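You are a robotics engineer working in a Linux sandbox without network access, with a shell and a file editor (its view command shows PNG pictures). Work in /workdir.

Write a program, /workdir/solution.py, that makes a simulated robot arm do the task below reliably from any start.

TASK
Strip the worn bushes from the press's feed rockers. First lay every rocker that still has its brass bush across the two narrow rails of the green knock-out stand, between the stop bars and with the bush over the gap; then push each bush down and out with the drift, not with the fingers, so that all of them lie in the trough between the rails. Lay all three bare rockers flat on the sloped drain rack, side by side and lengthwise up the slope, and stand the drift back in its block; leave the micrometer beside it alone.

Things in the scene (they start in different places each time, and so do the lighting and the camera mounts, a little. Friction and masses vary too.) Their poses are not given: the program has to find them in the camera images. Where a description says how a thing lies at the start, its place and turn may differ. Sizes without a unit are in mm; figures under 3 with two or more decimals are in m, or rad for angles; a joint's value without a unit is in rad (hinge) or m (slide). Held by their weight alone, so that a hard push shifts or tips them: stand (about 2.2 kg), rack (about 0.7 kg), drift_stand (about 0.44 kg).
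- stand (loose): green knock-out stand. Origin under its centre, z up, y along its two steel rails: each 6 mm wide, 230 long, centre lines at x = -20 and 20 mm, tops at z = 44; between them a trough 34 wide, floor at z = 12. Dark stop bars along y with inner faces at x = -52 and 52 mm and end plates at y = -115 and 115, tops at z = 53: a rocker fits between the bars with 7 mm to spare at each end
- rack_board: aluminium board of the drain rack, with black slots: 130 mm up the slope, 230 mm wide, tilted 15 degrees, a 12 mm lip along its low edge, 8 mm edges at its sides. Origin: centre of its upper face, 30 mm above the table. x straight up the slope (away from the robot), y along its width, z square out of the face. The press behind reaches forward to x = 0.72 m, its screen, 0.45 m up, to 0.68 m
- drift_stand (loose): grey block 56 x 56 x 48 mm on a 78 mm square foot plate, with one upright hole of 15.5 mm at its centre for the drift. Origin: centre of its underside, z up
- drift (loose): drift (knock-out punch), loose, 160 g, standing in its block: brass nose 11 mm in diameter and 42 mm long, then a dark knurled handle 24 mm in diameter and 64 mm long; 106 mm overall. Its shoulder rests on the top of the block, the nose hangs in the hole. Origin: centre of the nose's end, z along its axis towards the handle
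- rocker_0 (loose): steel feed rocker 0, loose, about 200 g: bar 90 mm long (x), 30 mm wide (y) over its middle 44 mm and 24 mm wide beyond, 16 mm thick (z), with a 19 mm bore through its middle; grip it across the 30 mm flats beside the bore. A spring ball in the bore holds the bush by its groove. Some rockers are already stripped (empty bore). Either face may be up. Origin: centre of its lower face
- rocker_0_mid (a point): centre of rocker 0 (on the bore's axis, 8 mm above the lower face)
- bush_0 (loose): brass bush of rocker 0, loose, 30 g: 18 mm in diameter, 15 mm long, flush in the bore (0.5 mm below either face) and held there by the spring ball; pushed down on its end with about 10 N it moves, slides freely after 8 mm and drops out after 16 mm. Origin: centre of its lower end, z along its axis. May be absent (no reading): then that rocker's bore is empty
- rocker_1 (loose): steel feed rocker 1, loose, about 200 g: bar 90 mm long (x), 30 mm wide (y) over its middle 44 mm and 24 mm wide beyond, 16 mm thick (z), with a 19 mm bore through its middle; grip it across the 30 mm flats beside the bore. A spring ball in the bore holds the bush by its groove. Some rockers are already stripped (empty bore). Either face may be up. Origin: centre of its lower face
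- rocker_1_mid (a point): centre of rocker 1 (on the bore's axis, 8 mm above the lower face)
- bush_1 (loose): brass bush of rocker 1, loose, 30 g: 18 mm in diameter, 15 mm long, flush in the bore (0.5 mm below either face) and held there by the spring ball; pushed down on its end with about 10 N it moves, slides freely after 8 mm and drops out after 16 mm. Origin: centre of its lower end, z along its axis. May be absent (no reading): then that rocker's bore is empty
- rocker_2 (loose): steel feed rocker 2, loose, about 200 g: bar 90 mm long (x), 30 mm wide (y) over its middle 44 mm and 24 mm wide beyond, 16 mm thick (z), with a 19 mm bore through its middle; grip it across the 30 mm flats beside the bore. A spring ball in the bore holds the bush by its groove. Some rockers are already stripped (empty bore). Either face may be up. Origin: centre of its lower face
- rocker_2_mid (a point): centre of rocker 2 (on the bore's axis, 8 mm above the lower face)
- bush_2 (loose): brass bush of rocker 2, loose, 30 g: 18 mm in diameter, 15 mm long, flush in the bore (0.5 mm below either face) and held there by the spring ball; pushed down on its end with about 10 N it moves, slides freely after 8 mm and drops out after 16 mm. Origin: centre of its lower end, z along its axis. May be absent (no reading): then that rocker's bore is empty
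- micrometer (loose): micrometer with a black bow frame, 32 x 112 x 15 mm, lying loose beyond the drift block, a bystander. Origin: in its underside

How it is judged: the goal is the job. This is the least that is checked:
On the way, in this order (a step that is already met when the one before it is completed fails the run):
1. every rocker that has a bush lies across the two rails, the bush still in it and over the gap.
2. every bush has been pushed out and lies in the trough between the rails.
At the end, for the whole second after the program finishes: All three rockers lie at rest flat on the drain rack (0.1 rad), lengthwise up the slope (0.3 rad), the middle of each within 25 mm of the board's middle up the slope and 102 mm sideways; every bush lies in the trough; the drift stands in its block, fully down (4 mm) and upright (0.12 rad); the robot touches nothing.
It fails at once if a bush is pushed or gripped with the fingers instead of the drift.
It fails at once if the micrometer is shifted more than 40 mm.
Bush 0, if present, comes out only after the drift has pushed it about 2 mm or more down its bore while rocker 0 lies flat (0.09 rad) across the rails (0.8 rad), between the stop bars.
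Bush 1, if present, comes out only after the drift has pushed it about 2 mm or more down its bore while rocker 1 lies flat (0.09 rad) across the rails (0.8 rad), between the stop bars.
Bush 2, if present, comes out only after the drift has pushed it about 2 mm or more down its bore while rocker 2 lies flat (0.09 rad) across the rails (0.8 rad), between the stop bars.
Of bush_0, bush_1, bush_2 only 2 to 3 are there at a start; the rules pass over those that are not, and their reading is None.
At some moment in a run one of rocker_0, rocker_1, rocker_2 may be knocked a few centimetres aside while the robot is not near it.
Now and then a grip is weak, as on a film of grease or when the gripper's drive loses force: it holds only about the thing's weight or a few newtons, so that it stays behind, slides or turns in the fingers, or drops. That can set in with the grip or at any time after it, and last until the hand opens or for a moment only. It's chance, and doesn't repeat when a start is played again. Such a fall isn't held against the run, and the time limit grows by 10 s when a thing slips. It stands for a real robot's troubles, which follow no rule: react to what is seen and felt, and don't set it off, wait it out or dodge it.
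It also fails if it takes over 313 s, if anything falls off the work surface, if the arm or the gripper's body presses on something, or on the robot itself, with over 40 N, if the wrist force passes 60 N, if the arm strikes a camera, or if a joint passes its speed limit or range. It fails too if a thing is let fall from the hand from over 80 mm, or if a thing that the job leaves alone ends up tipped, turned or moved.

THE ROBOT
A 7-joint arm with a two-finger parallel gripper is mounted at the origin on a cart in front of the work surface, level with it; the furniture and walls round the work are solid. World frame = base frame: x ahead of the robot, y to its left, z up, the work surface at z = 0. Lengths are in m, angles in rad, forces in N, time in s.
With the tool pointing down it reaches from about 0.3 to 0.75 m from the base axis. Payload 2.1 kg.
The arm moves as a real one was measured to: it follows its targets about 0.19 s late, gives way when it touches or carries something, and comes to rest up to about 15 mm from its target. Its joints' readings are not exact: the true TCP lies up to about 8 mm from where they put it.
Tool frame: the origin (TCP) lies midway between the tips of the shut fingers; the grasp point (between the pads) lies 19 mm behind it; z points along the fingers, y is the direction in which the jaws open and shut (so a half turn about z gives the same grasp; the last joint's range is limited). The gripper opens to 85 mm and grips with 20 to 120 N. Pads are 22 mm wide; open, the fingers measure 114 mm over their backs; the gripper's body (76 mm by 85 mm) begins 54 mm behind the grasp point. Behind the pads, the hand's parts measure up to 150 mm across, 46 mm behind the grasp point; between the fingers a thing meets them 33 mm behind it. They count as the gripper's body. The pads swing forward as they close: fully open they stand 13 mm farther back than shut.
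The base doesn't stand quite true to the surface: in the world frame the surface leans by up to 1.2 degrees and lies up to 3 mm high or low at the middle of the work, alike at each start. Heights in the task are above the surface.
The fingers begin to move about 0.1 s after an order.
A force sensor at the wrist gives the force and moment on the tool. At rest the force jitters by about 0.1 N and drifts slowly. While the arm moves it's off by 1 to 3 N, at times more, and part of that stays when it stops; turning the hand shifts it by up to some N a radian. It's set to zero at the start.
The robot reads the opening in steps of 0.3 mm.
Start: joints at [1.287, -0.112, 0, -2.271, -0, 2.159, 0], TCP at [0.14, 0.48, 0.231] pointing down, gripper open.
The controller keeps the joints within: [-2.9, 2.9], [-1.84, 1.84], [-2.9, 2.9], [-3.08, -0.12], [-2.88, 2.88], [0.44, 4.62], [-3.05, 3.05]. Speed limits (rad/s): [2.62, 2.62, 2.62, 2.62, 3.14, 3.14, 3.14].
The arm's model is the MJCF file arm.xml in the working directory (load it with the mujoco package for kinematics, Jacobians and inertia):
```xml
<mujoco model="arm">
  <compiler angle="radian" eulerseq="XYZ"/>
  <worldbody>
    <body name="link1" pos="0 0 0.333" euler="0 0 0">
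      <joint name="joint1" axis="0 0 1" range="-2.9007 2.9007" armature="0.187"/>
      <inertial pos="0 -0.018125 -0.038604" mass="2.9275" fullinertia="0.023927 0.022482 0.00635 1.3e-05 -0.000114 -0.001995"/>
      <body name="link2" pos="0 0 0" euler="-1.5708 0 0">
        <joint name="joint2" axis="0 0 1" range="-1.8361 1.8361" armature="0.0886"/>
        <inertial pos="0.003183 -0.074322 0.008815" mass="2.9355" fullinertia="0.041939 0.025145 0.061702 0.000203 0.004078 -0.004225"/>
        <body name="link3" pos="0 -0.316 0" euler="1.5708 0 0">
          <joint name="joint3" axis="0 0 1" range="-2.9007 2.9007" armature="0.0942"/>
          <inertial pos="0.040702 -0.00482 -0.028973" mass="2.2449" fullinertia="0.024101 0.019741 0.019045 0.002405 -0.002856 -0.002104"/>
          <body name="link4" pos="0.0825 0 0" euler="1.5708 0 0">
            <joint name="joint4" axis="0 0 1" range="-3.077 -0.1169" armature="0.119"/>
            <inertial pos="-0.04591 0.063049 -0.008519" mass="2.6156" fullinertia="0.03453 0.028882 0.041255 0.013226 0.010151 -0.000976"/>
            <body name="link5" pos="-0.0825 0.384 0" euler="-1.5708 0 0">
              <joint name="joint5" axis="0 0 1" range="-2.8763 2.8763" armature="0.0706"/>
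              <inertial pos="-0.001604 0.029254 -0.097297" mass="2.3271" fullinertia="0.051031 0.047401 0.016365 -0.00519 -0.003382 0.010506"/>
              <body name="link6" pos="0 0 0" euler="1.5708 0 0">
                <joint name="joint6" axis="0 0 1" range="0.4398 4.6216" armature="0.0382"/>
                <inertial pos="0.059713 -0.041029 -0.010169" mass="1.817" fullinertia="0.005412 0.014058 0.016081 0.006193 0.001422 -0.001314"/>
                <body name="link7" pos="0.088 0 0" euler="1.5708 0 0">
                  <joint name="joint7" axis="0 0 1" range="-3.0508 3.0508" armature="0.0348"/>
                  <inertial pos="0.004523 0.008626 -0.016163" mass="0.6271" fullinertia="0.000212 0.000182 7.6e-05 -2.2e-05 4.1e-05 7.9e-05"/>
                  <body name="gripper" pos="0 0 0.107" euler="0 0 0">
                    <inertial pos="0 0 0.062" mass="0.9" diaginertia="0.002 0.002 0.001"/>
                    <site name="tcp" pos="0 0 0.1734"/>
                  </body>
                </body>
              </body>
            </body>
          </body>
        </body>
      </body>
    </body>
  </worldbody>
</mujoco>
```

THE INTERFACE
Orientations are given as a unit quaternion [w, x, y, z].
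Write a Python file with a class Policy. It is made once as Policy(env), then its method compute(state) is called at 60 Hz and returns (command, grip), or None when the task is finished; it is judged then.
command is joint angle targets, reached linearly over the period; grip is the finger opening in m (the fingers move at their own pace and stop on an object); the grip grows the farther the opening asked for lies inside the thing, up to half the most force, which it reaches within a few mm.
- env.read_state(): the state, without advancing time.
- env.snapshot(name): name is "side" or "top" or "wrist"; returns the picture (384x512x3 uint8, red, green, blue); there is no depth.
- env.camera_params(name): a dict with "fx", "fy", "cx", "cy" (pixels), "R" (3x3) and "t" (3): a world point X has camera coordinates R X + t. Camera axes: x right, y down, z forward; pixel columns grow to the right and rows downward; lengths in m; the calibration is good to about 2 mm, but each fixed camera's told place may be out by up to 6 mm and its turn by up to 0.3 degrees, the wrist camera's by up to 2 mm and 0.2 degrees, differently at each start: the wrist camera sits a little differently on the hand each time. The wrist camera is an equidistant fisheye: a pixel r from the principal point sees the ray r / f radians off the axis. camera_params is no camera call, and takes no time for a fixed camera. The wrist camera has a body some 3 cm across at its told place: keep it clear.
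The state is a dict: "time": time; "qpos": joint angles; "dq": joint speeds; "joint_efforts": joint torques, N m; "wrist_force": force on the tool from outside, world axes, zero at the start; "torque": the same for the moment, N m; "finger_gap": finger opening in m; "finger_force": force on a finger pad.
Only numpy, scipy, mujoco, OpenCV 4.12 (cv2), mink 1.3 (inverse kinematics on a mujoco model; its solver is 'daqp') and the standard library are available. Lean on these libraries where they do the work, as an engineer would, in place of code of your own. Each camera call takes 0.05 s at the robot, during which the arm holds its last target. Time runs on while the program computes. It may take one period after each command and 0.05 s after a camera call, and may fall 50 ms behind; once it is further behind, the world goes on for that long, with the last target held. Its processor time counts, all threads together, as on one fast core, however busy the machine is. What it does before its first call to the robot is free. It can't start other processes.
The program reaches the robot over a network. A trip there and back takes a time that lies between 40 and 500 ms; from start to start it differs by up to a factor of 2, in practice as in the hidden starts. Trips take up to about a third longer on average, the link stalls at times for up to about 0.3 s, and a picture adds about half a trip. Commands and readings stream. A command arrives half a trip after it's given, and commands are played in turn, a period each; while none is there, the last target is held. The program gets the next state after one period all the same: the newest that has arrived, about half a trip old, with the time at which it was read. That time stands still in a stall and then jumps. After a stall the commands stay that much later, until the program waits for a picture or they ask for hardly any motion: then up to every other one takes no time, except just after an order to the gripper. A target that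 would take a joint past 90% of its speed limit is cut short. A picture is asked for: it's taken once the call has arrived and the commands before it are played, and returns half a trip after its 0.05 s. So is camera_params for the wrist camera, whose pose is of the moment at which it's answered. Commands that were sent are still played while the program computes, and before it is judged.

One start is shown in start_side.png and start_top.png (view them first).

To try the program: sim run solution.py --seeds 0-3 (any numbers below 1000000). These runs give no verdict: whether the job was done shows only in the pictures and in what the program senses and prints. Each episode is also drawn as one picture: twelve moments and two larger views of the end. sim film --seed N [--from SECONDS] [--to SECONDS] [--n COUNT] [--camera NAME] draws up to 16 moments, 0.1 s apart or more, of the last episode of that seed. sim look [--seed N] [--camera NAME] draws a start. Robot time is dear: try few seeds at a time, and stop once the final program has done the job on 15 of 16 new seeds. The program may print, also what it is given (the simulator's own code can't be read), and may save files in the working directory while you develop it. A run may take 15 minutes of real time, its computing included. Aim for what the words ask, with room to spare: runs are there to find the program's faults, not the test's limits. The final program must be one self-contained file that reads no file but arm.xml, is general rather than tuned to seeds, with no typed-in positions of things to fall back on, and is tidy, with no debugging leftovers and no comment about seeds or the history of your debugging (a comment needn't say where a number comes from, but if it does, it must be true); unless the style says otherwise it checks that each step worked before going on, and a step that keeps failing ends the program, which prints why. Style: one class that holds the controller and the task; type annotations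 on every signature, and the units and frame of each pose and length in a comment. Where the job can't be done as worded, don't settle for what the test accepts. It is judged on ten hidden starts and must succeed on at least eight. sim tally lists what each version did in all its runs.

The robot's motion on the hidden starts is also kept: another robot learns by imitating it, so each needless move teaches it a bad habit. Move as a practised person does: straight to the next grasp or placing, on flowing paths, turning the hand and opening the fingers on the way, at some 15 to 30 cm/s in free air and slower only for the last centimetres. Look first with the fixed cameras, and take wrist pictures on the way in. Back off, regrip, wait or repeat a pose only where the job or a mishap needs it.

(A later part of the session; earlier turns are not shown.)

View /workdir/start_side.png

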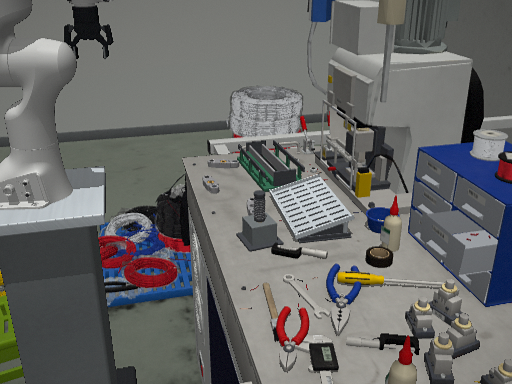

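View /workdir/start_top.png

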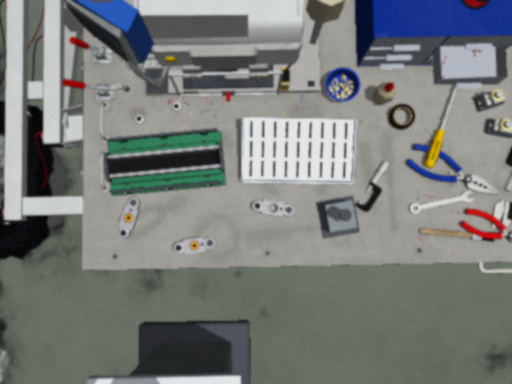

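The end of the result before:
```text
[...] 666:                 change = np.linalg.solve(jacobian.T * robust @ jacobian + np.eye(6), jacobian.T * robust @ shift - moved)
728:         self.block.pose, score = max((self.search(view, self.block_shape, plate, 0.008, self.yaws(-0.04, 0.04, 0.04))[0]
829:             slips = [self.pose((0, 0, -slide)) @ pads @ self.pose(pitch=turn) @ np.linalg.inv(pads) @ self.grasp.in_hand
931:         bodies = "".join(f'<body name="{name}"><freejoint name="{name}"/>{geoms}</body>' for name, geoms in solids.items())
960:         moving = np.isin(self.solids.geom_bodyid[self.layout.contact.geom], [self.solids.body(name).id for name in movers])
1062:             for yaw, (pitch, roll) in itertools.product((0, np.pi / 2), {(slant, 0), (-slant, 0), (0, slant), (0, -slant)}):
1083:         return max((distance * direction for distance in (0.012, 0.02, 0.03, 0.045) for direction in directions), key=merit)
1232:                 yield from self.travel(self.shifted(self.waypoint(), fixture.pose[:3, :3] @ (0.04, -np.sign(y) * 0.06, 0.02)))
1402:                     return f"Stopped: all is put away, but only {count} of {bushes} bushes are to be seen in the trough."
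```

```bash
cd /workdir; wc -l solution.py; awk 'length>118{print FNR": "$0}' solution.py; sed -n 1,480p solution.py
```

```bash
cd /workdir; sed -n 480,950p solution.py
```

```bash
cd /workdir; sed -n 950,1450p solution.py
```

```text
1405 solution.py
470:         return self.turned(np.vstack([self.rocker_face if facing else self.rocker_tips, self.rocker_rim, far_rim]), over)
666:                 change = np.linalg.solve(jacobian.T * robust @ jacobian + np.eye(6), jacobian.T * robust @ shift - moved)
728:         self.block.pose, score = max((self.search(view, self.block_shape, plate, 0.008, self.yaws(-0.04, 0.04, 0.04))[0]
829:             slips = [self.pose((0, 0, -slide)) @ pads @ self.pose(pitch=turn) @ np.linalg.inv(pads) @ self.grasp.in_hand
931:         bodies = "".join(f'<body name="{name}"><freejoint name="{name}"/>{geoms}</body>' for name, geoms in solids.items())
960:         moving = np.isin(self.solids.geom_bodyid[self.layout.contact.geom], [self.solids.body(name).id for name in movers])
1062:             for yaw, (pitch, roll) in itertools.product((0, np.pi / 2), {(slant, 0), (-slant, 0), (0, slant), (0, -slant)}):
1083:         return max((distance * direction for distance in (0.012, 0.02, 0.03, 0.045) for direction in directions), key=merit)
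1232:                 yield from self.travel(self.shifted(self.waypoint(), fixture.pose[:3, :3] @ (0.04, -np.sign(y) * 0.06, 0.02)))
1402:                     return f"Stopped: all is put away, but only {count} of {bushes} bushes are to be seen in the trough."
"""Strip the bushes from the feed rockers and lay the bare rockers on the drain rack.

Lengths are in m, angles in rad, forces in N and times in s, unless a comment says mm.
A pose is a 4x4 matrix, in the world (robot base) frame unless a comment says otherwise.
Frames, all with z up when the thing lies or stands normally:
  hand    origin at the TCP, z back along the fingers, y across the jaws, camera towards -x
  rocker  origin at its centre, x along the bar towards the grey end disc
  drift   origin in the middle of the handle, z away from the nose
  stand, rack (its board) and block as in the task description
Things are found by their edges. An edge point is a row: position (m, in the thing's frame),
tangent, cue and weight. Seen from the camera, the cue is stronger on the left of the tangent.
"""
from __future__ import annotations

import itertools
from collections import defaultdict, deque
from collections.abc import Callable, Generator, Iterable, Sequence
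from types import SimpleNamespace
from typing import Any

import cv2
import mink
import mujoco
import numpy as np
from scipy.spatial.distance import cdist
from scipy.spatial.transform import Rotation

Array = np.ndarray
Vector = Sequence[float] | np.ndarray
View = SimpleNamespace              # a picture with its camera
Thing = SimpleNamespace             # a rocker, the drift or a fixture
Grasp = SimpleNamespace             # hand pose, the thing's width there and the finger opening
Shape = Callable[[Array], Array]    # camera position in a thing's frame -> the edges it sees
Steps = Generator[None, None, Any]  # yields once per control period

MM = 1e-3
DT = 1 / 60
GREY, GREEN, BRASS, EITHER = range(4)  # edge cues; EITHER is a grey edge of unknown sign
UP = np.array([0.0, 0.0, 1.0])
HAND_TO_TOOL = np.diag([1.0, -1.0, -1.0, 1.0])

# The arm behaves as springs and dampers in the joints and at the flange, with dry friction.
JOINT_SPRING = np.diag([40.0, 30, 50, 25, 35, 25, 10])               # N m/rad
JOINT_DAMPER = np.diag([4.0, 6, 5, 5, 3, 2, 1])                      # N m s/rad
FLANGE_SPRING = np.diag([400.0, 400, 400, 15, 15, 15])               # N/m, N m/rad
FLANGE_DAMPER = np.diag([37.0, 37, 37, 2, 2, 2])                     # N s/m, N m s/rad
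FRICTION = np.array([0.74, 1.02, 0.6, 0.65, 0.85, 0.7, 0.31])        # N m
TORQUE_BIAS = np.array([-0.3, -1.45, -0.3, 0.8, 0.05, 0.13, -0.07])  # N m

FAST, NEAR, SLOW, TOUCH = 0.28, 0.16, 0.07, 0.025  # m/s: free air, beside things, run-in, contact
TURN_RATES = np.array([1.6, 0.9, 0.9])             # rad/s: yaw, pitch, roll of the hand at the wrist
STILL = np.array([0.03] * 4 + [0.06, 0.06, 0.25])  # rad/s: joint speeds that do not spoil a picture
BLEND = 22                                         # periods over which a path's corners are rounded

WORK_CENTRE, WORK_REACH = (0.53, -0.17), (0.2, 0.4)  # world x, y: the area searched from above
CLEAR_HEIGHT = 0.08           # above the table: clears the stand, the rack and rockers on them
RAIL_TOP = 0.044              # stand frame z
BLOCK_TOP = 0.048             # block frame z
RACK_HEIGHT = 0.030           # board's centre above the table
RACK_SLOPE = np.radians(15)
RACK_PITCH = 0.0245           # rack frame y, between the columns of slots
ROCKER_HALF = 0.008           # rocker frame z of its upper face
NOSE_END, SHOULDER = -0.074, -0.032  # drift frame z
BRIM = -0.0057                # fingertips' depth below a rocker's centre, when they grip just its brim
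SPACING = 0.072               # stand or rack frame y, between rockers side by side
TRIES = 8                     # of any one step before the program gives up; one that worked counts half


class Policy:
    """The arm's controller, its vision and the job."""

    def __init__(self, env: Any) -> None:
        cv2.setNumThreads(1)
        self.env = env
        self.model = mujoco.MjModel.from_xml_path("arm.xml")
        self.model.opt.gravity[:] = 0  # the arm carries its own weight
        self.data = mujoco.MjData(self.model)
        self.arm = mink.Configuration(self.model)
        self.reach_task = mink.FrameTask("tcp", "site", position_cost=1.0, orientation_cost=0.5)
        self.stiff_elbow = mink.PostureTask(self.model, cost=[0, 0, 0.05, 0, 0, 0, 0], gain=0.05)
        self.free_elbow = mink.PostureTask(self.model, cost=[0, 0, 0.005, 0, 0, 0, 0], gain=0.01)
        for task in (self.stiff_elbow, self.free_elbow):
            task.set_target(np.zeros(7))
        self.limits = [mink.ConfigurationLimit(self.model, min_distance_from_limits=0.08),
                       mink.VelocityLimit(self.model, {f"joint{n}": 1.5 if n < 5 else 2.2 for n in range(1, 8)})]
        window = np.hanning(BLEND + 2)[1:-1]
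        self.window = window / window.sum()

        self.state: dict[str, Any] = {}
        self.path: deque[Array] = deque(maxlen=BLEND)  # hand waypoints: world xyz, yaw, pitch, roll
        self.planned: deque[Array] = deque(maxlen=90)  # joint angles, newest last
        self.speed = np.zeros(7)    # planned joint speeds, rad/s
        self.sliding = np.zeros(7)  # direction in which each joint last moved, -1 to 1
        self.trim = np.zeros(7)     # integral correction, N m
        self.load = 0.0             # downward force on the hand that is to be allowed for
        self.bracing = 0.0          # the same, ramped
        self.touching = False       # contact is expected, so errors are not integrated
        self.opening = 0.085        # ordered finger opening
        self.trip = 0.1             # network round trip
        self.home = np.eye(4)       # hand pose at the start, out of the top camera's way

        self.lens: dict[str, Any] = {}
        self.mount = np.eye(4)      # pose of the hand in the wrist camera's frame
        self.first_view = View()    # from above, at the start
        self.build_edges()
        self.build_solids()

        # `seen`: a fixture's pose is from the wrist camera; a loose thing's is not in doubt. `lost`: it is useless.
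        self.stand = Thing(name="stand", pose=np.eye(4), shape=self.stand_shape, seen=False)
        self.rack = Thing(name="rack", pose=np.eye(4), shape=self.rack_shape, seen=False)
        self.block = Thing(name="block", pose=np.eye(4), shape=self.block_shape, seen=False)
        self.drift = Thing(name="drift", pose=np.eye(4), shape=self.drift_shape, seen=True, lost=False,
                           weight=1.6, bush=False, grasps=self.drift_grasps(),
                           hull=np.vstack([self.ring((0, 0, z), radius, 8, GREY)[:, :3]
                                           for z, radius in ((-74, 5.5), (-32, 12), (32, 12))]))
        grasps, hull = self.rocker_grasps(), self.lattice((-45, -15, -8), (45, 15, 8))
        self.rockers = [Thing(name=f"rocker {number}", pose=np.eye(4), shape=self.rocker_shape, seen=True,
                              lost=False, weight=2.1, grasps=grasps, hull=hull, bush=False)
                        for number in (1, 2, 3)]
        self.spare_places: list[Array] = []  # poses on the table at which the rockers lay at first
        self.stand_at_first = np.eye(4)      # its pose by the top camera

        self.held: Thing | None = None
        self.grasp = Grasp()        # with which it was taken
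        self.in_hand = np.eye(4)    # its pose in the hand frame
        self.weak = False           # the grip has lost its force since it was made
        self.steps = self.job()

    def compute(self, state: dict[str, Any]) -> tuple[Array, float] | None:
        """Advance the job by one period."""
        self.state = state
        try:
            next(self.steps)
        except StopIteration as end:
            print(end.value)
            return None
        return self.servo(), self.opening

    # ---------------------------------------------------------------- geometry

    @staticmethod
    def pose(position: Vector = (0, 0, 0), yaw: float = 0.0, pitch: float = 0.0, roll: float = 0.0) -> Array:
        """Pose from a position and turns about z, then y, then x."""
        pose = np.eye(4)
        pose[:3, :3] = Rotation.from_euler("ZYX", [yaw, pitch, roll]).as_matrix()
        pose[:3, 3] = position
        return pose

    @staticmethod
    def coordinates(pose: Array) -> Array:
        """Position, yaw, pitch and roll of a pose."""
        return np.r_[pose[:3, 3], Rotation.from_matrix(pose[:3, :3]).as_euler("ZYX")]

    @staticmethod
    def apply(pose: Array, points: Vector) -> Array:
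        """Points given in the pose's own frame, in its parent frame."""
        return np.asarray(points) @ pose[:3, :3].T + pose[:3, 3]

    @staticmethod
    def shifted(pose: Array, offset: Vector) -> Array:
        """The pose moved by an offset given in its parent frame."""
        pose = pose.copy()
        pose[:3, 3] += offset
        return pose

    @staticmethod
    def raised(pose: Array, height: float) -> Array:
        """The pose moved along its own z."""
        pose = pose.copy()
        pose[:3, 3] += height * pose[:3, 2]
        return pose

    @staticmethod
    def tilt(pose: Array) -> float:
        """Angle between the pose's z and its parent's."""
        return float(np.arccos(np.clip(pose[2, 2], -1, 1)))

    @staticmethod
    def lattice(low: Vector, high: Vector) -> Array:
        """3 x 3 x 3 points (m) that fill a box given by two corners in mm."""
        return np.array(list(itertools.product(*np.linspace(low, high, 3).T))) * MM

    @staticmethod
    def flips(pose: Array) -> list[Array]:
        """A rocker's pose and its half turns, which all lie alike."""
        return [pose * signs for signs in ((1, 1, 1, 1), (-1, -1, 1, 1), (1, -1, -1, 1), (-1, 1, -1, 1))]

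    def lying(self, pose: Array, frame: Array) -> Array:
        """A rocker's pose in a frame, flipped to have z up and x forward."""
        return max(self.flips(np.linalg.inv(frame) @ pose), key=lambda flip: 9 * flip[2, 2] + flip[0, 0])

    def hand(self) -> Array:
        """Pose of the hand by the newest joint readings."""
        self.data.qpos[:] = self.state["qpos"]
        mujoco.mj_kinematics(self.model, self.data)
        tool = np.eye(4)
        tool[:3, :3], tool[:3, 3] = self.data.site_xmat[0].reshape(3, 3), self.data.site_xpos[0]
        return tool @ HAND_TO_TOOL

    def waypoint(self) -> Array:
        """Pose of the hand at the end of the path so far."""
        return self.pose(self.path[-1][:3], *self.path[-1][3:])

    # ---------------------------------------------------------------- arm control

    def follow(self, arm: mink.Configuration, waypoint: Array, duration: float) -> None:
        """Bring an arm model towards a nearby waypoint; the elbow swings out only for a steeply tilted hand."""
        hand = self.pose(waypoint[:3], *waypoint[3:])
        self.reach_task.set_target(mink.SE3.from_matrix(hand @ HAND_TO_TOOL))
        tasks = [self.reach_task, self.free_elbow if self.tilt(hand) > 0.3 else self.stiff_elbow]
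        for _ in range(2):
            speed = mink.solve_ik(arm, tasks, duration / 2, "daqp", damping=5e-5, limits=self.limits)
            arm.integrate_inplace(speed, duration / 2)

    def servo(self) -> Array:
        """Joint targets that make the soft, sticky arm follow the rounded path."""
        self.follow(self.arm, self.window @ np.array(self.path), DT)
        joints = self.arm.q
        speed = (joints - self.planned[-1]) / DT
        data = self.data
        data.qpos[:], data.qvel[:], data.qacc[:] = joints, speed, np.clip((speed - self.speed) / DT, -6, 6)
        self.speed = speed
        self.planned.append(joints)
        mujoco.mj_inverse(self.model, data)
        flange, tip = np.zeros((6, 7)), np.zeros((3, 7))
        mujoco.mj_jacBody(self.model, data, flange[:3], flange[3:], self.model.body("gripper").id)
        mujoco.mj_jacSite(self.model, data, tip, None, 0)
        spring = JOINT_SPRING + flange.T @ FLANGE_SPRING @ flange
        damper = JOINT_DAMPER + flange.T @ FLANGE_DAMPER @ flange

        # The readings are late by an uncertain time. So errors are only integrated while the arm
        # creeps, against the nearest of the joint angles that were planned about that long ago.
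        soonest, latest = int((0.08 + 0.7 * self.trip) / DT), int((0.3 + 1.5 * self.trip) / DT)
        earlier = np.array(self.planned)[-latest:-soonest]
        due = earlier[np.argmin(np.linalg.norm(earlier - self.state["qpos"], axis=1))]
        error, ahead = due - self.state["qpos"], abs(joints - due)
        nudge = np.zeros(7)
        if ahead.max() > 0.03:
            self.trim = 0.98 * self.trim
        elif not self.touching:
            nudge = 1.5 * DT * np.clip(error - np.clip(error, -0.0005, 0.0005), -0.008, 0.008)
            self.trim = np.clip(self.trim + spring @ nudge, -1.5, 1.5)
        creep = speed * DT + nudge * (ahead < 0.001)
        self.sliding = np.clip(self.sliding + np.clip(creep / 0.0004, -0.4, 0.4), -1, 1)
        self.bracing += np.clip(self.load - self.bracing, -0.5, 0.5)

        torque = (data.qfrc_inverse + damper @ speed + FRICTION * self.sliding + TORQUE_BIAS
                  + self.trim + tip[2] * self.bracing)
        return joints + np.linalg.solve(spring, torque)

    @staticmethod
    def duration(start: Array, end: Array, speed: float) -> float:
        """The time to take between two waypoints."""
        change = end - start
        swing = np.arctan2(end[1], end[0]) - np.arctan2(start[1], start[0])  # of the whole arm
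        turning = np.abs((change[3:] - (swing, 0, 0)) / TURN_RATES).sum() / min(1.0, speed / NEAR)
        return float(max(np.linalg.norm(change[:3]) / speed, turning))

    def move(self, goal: Array, speed: float, until: Callable[[], bool] = bool) -> Steps:
        """Extend the path straight to a hand pose; False if `until` cut it short."""
        start, end = self.path[-1], self.coordinates(goal)
        for waypoint in np.linspace(start, end, int(np.ceil(self.duration(start, end, speed) / DT)) + 1)[1:]:
            if until():
                return False
            self.path.append(waypoint)
            yield
        return True

    def rest(self, periods: int = BLEND, until: Callable[[], bool] = bool) -> Steps:
        """Let the path run out at its last waypoint; False if `until` cut that short."""
        for _ in range(periods):
            if until():
                return False
            self.path.append(self.path[-1])
            yield
        return True

    def halt(self) -> None:
        """Stop the path at once and ease back to where the hand really is."""
        self.path.extend([self.window @ np.array(self.path)] * BLEND)
        self.path.append(np.r_[self.hand()[:3, 3], self.path[-1][3:]])

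    def travel(self, goal: Array, until: Callable[[], bool] = bool) -> Steps:
        """Go up, over all that is in between and to rest at a hand pose; False if `until` cut it short."""
        start, legs = self.waypoint(), [goal]
        height = self.stand.pose[2, 3] + CLEAR_HEIGHT
        for thing in (*self.rockers, self.drift):
            if thing is not self.held:
                hull = self.apply(thing.pose, thing.hull)
                track = np.linspace(start[:2, 3], goal[:2, 3], 20)
                if cdist(track, hull[:, :2]).min() < 0.07:
                    height = max(height, hull[:, 2].max() + 0.02)
        if self.held is not None:
            height -= min((self.apply(self.in_hand, self.held.hull) @ end[2, :3]).min() for end in (start, goal))
        if goal[2, 3] < height:
            legs.insert(0, self.shifted(goal, (0, 0, height - goal[2, 3])))
        if start[2, 3] < height:
            legs.insert(0, self.shifted(start, (0, 0, height - start[2, 3])))
        for leg in legs:
            if not (yield from self.move(leg, FAST, until)):
                return False
        return (yield from self.rest(BLEND + 6 * (self.held is self.drift), until))  # the drift needs a steady aim

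    def resistance(self, up: Array, limit: float) -> Callable[[], bool]:
        """A test of whether the force on the hand along a world direction has grown by `limit` from now."""
        calm = self.state["wrist_force"].copy()
        return lambda: (self.state["wrist_force"] - calm) @ up > limit

    def height_above(self, goal: Array, up: Array) -> float:
        """How far the hand is from a hand pose, along a world direction."""
        return float((self.hand()[:3, 3] - goal[:3, 3]) @ up)

    def poised(self, goal: Array, up: Array) -> bool:
        """Whether the path ends near enough above a hand pose, and turned like it, to go down to it directly."""
        start = self.waypoint()
        turn = Rotation.from_matrix(start[:3, :3].T @ goal[:3, :3]).magnitude()
        return bool(np.linalg.norm(np.cross(start[:3, 3] - goal[:3, 3], up)) < 0.028 and turn < 0.3)

    def lower(self, goal: Array) -> Steps:
        """Bring the empty hand down to a pose, slowly at the end; False if it is blocked."""
        up = goal[:3, 2]
        blocked, run_in = self.resistance(up, 7), min(0.022, self.height_above(goal, up))
        if ((yield from self.move(self.raised(goal, run_in), NEAR, blocked))
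                and (yield from self.move(goal, SLOW, blocked)) and (yield from self.rest(BLEND - 6, blocked))):
            return True
        self.halt()
        return self.height_above(goal, up) < 0.005

    def touch_down(self, goal: Array, up: Array, run_in: float) -> Steps:
        """Go against a world direction through a hand pose until contact is felt; returns the height above it."""
        landed = self.resistance(up, 3.5)
        for height, speed in ((run_in, NEAR), (0.005, SLOW), (-0.010, TOUCH)):
            if not (yield from self.move(self.shifted(goal, height * up), speed, landed)):
                break
        else:
            yield from self.rest(2 * BLEND, landed)
        self.halt()
        return self.height_above(goal, up)

    def grip(self, thing: Thing, grasp: Grasp) -> Steps:
        """Shut the fingers, gently; True if they hold the thing firmly."""
        self.touching = True
        for opening in np.arange(grasp.width + 0.004, grasp.width - 0.003, -0.0007):
            self.opening = opening
            yield from self.rest(1)
        self.opening = grasp.width - 0.009
        timed_out = yield from self.rest(int((0.6 + self.trip) / DT), lambda: self.state["finger_force"] > 35)
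        self.touching = False
        if timed_out or not -0.005 < self.state["finger_gap"] - grasp.width < 0.001:
            return False
        self.held, self.grasp, self.load, self.weak = thing, grasp, thing.weight, False
        self.in_hand = np.linalg.inv(self.hand()) @ thing.pose
        self.in_hand[1, 3] = 0  # the pads centre it, and they square the drift's axis
        if thing is self.drift:
            self.in_hand = self.pose(self.in_hand[:3, 3], pitch=np.arctan2(self.in_hand[0, 2], self.in_hand[2, 2]))
        grasp.in_hand = self.in_hand
        return True

    def release(self, opening: float) -> Steps:
        """Open the fingers, note where the held thing stays, and draw them off it."""
        if self.held is not None:
            self.held.pose = self.hand() @ self.in_hand
        self.held, self.opening, self.load, self.touching = None, opening, 0.0, True
        yield from self.rest(10)
        self.touching = False
        if self.tilt(self.waypoint()) > 0.35:
            yield from self.move(self.raised(self.waypoint(), 0.03), NEAR)

    def weakens(self) -> bool:
        """True once, when the fingers' force on the held thing first falls away."""
        if self.weak or self.state["finger_force"] > 20:
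            return False
        self.weak = True
        return True

    # ---------------------------------------------------------------- edge models

    @staticmethod
    def line(start: Vector, end: Vector, count: int, cue: int, weight: float = 1.0) -> Array:
        """Edge points along a straight edge; its ends in mm, in the thing's frame."""
        span = np.subtract(end, start)
        edges = np.empty((count, 8))
        edges[:, :3] = (start + np.outer((np.arange(count) + 0.5) / count, span)) * MM
        edges[:, 3:] = *span / np.linalg.norm(span), cue, weight
        return edges

    @staticmethod
    def ring(centre: Vector, radius: float, count: int, cue: int, weight: float = 1.0) -> Array:
        """Edge points round a disc about z, in mm; a negative radius means a weaker cue inside."""
        turn = np.arange(count) * 2 * np.pi / count
        outward = np.c_[np.cos(turn), np.sin(turn), np.zeros(count)]
        tangent = np.sign(radius) * outward[:, [1, 0, 2]] * (-1, 1, 0)
        return np.c_[(abs(radius) * outward + centre) * MM, tangent, np.tile((cue, weight), (count, 1))]

    def square(self, half: float, z: float, count: int, cue: int, weight: float = 1.0) -> Array:
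        """Edge points anticlockwise round a square about z, in mm."""
        corners = [(half, half, z), (-half, half, z), (-half, -half, z), (half, -half, z)]
        return np.vstack([self.line(corners[i - 1], corners[i], count, cue, weight) for i in range(4)])

    @staticmethod
    def turned(edges: Array, pose: Array) -> Array:
        """Edge points turned by a pose's rotation."""
        return np.hstack([edges[:, :3] @ pose[:3, :3].T, edges[:, 3:6] @ pose[:3, :3].T, edges[:, 6:]])

    @staticmethod
    def mirrored(edges: Array) -> Array:
        """Edge points mirrored from +y to -y."""
        return edges * (1, -1, 1, -1, 1, -1, 1, 1)

    @staticmethod
    def on_right(edges: Array, eye: Array) -> Array:
        """For each edge point, whether the camera is to its right, seen from the thing's +z."""
        towards = eye - edges[:, :3]
        return towards[:, 0] * edges[:, 4] > towards[:, 1] * edges[:, 3]

    @staticmethod
    def seen_at(points: Array, eye: Array, z: float) -> Array:
        """The x and y at which the sight lines to points cross the height z."""
        return (eye + (points - eye) * ((eye[2] - z) / (eye[2] - points[..., 2:])))[..., :2]

    def build_edges(self) -> None:
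        """The things' edges as they appear in pictures; mm, each in its own frame."""
        line, ring = self.line, self.ring
        self.rocker_face = np.vstack([ring((-33, 0, 8.5), -5.7, 16, GREY), ring((33, 0, 8.5), -6.7, 16, GREY),
                                      ring((16.7, 0, 8.3), -2.8, 6, GREY, 0.5),
                                      ring((0, 0, 8), 9.5, 16, EITHER, 0.25)])
        tip = ring((33, 0, 8), 12, 10, EITHER, 0.15)
        side = np.vstack([line((-20, -15, 8), (20, -15, 8), 6, EITHER, 0.15), tip[tip[:, 0] > 34 * MM],
                          line((-33, -12, 8), (-24, -12, 8), 1, EITHER, 0.15),
                          line((24, -12, 8), (33, -12, 8), 1, EITHER, 0.15)])
        self.rocker_rim = np.vstack([side, self.turned(side, self.pose(yaw=np.pi))])
        self.rocker_tips = np.vstack([line((x, 0, -7), (x, 0, 7), 4, EITHER, 0.15) for x in (-45, 45)])

        # The drift as seen by a camera on its +x side. Its handle tapers from the knurl to the shoulder.
        nose, head = ring((0, 0, -74), 5.5, 20, BRASS), ring((0, 0, 32), -11.7, 24, GREY)
        knurl = ring((0, 0, 20), -12, 20, GREY, 0.4)
        flank = np.vstack([line((0, 5.5, -72), (0, 5.5, -34), 8, BRASS, 0.6), line((0, 12, 31), (0, 12, 20), 2, GREY),
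                           line((0, 12, 20), (0, 12, -25), 7, GREY, 0.6)])
        self.drift_sides = np.vstack([flank, self.mirrored(flank), knurl[knurl[:, 0] > 6 * MM]])
        self.drift_ends = np.vstack([nose[nose[:, 0] > MM], head[head[:, 0] < -MM]])
        self.drift_tapers = [ring((0, 0, z), -radius, count, BRASS, 2)[[-1, 0, 1]]
                             for z, radius, count in ((-26, 12, 36), (-32, 7.5, 20))]

        slot = np.vstack([line((-16.6, 2.2, 0), (16.6, 2.2, 0), 2, GREY),
                          line((16.6, 2.2, 0), (16.6, -2.2, 0), 1, GREY, 1.5)])
        slot = np.vstack([slot, self.turned(slot, self.pose(yaw=np.pi))])
        self.rack_edges = np.vstack([slot + np.r_[41 * MM * row, RACK_PITCH * column, np.zeros(6)]
                                     for row in range(-1, 2) for column in range(-4, 5)])

        # The stand as seen from the robot's side, where both cameras are.
        left_half = np.vstack([
            line((-17, 0, 44), (-17, 110, 44), 10, GREY), line((17, 110, 12), (17, 0, 12), 10, GREY),
            line((23, 105, 44), (23, 0, 44), 10, GREEN), line((-23, 0, 22.4), (-23, 110, 22.4), 10, GREEN),
            line((-52.3, 95, 53), (-52.3, 0, 53), 8, GREEN), line((-57.2, 110, 0), (-57.2, 0, 0), 8, GREEN, 0.5),
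            line((-36, 119.7, 11), (-53, 119.7, 11), 5, GREEN), line((53, 119.7, 11), (44, 119.7, 11), 3, GREEN),
            line((23, 115, 44), (17, 115, 44), 2, GREY, 2), line((-17, 115, 44), (-23, 115, 44), 2, GREY, 2),
            line((17, 115, 42), (17, 115, 14), 4, GREY)])
        self.stand_edges = np.vstack([left_half, self.mirrored(left_half)])

        self.plate_edges = self.square(38.7, 7, 10, GREY)
        self.block_edges = self.square(28, 48, 8, EITHER, 0.6)
        self.head_edges = ring((0, 0, 112), -11.7, 28, GREY)

    def rocker_shape(self, eye: Array) -> Array:
        """A rocker's outline, and the discs and bore of the face that is turned to the camera."""
        over = np.diag([1, -1, -1]) if eye[2] < 0 else np.eye(3)
        eye = over @ eye
        far_rim = self.rocker_rim[self.on_right(self.rocker_rim, eye)] * (1, 1, -1, 1, 1, 1, 1, 1)
        facing = eye[2] > 0.35 * np.linalg.norm(eye)
        return self.turned(np.vstack([self.rocker_face if facing else self.rocker_tips, self.rocker_rim, far_rim]), over)

    def drift_shape(self, eye: Array) -> Array:
        """The outline of the drift, without what the handle hides of the nose."""
        facing = self.pose(yaw=np.arctan2(eye[1], eye[0]))
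        if eye[2] < SHOULDER:
            ends = self.turned(self.drift_ends, np.diag([-1, 1, 1]))
            return self.turned(np.vstack([self.drift_sides, ends, self.drift_tapers[1]]), facing)
        taper = self.drift_tapers[int(np.hypot(eye[0], eye[1]) > 0.75 * (eye[2] - SHOULDER))]
        edges = self.turned(np.vstack([self.drift_sides, self.drift_ends, taper]), facing)
        radius = np.linalg.norm(self.seen_at(edges[:, :3], eye, taper[1, 2]), axis=1)
```

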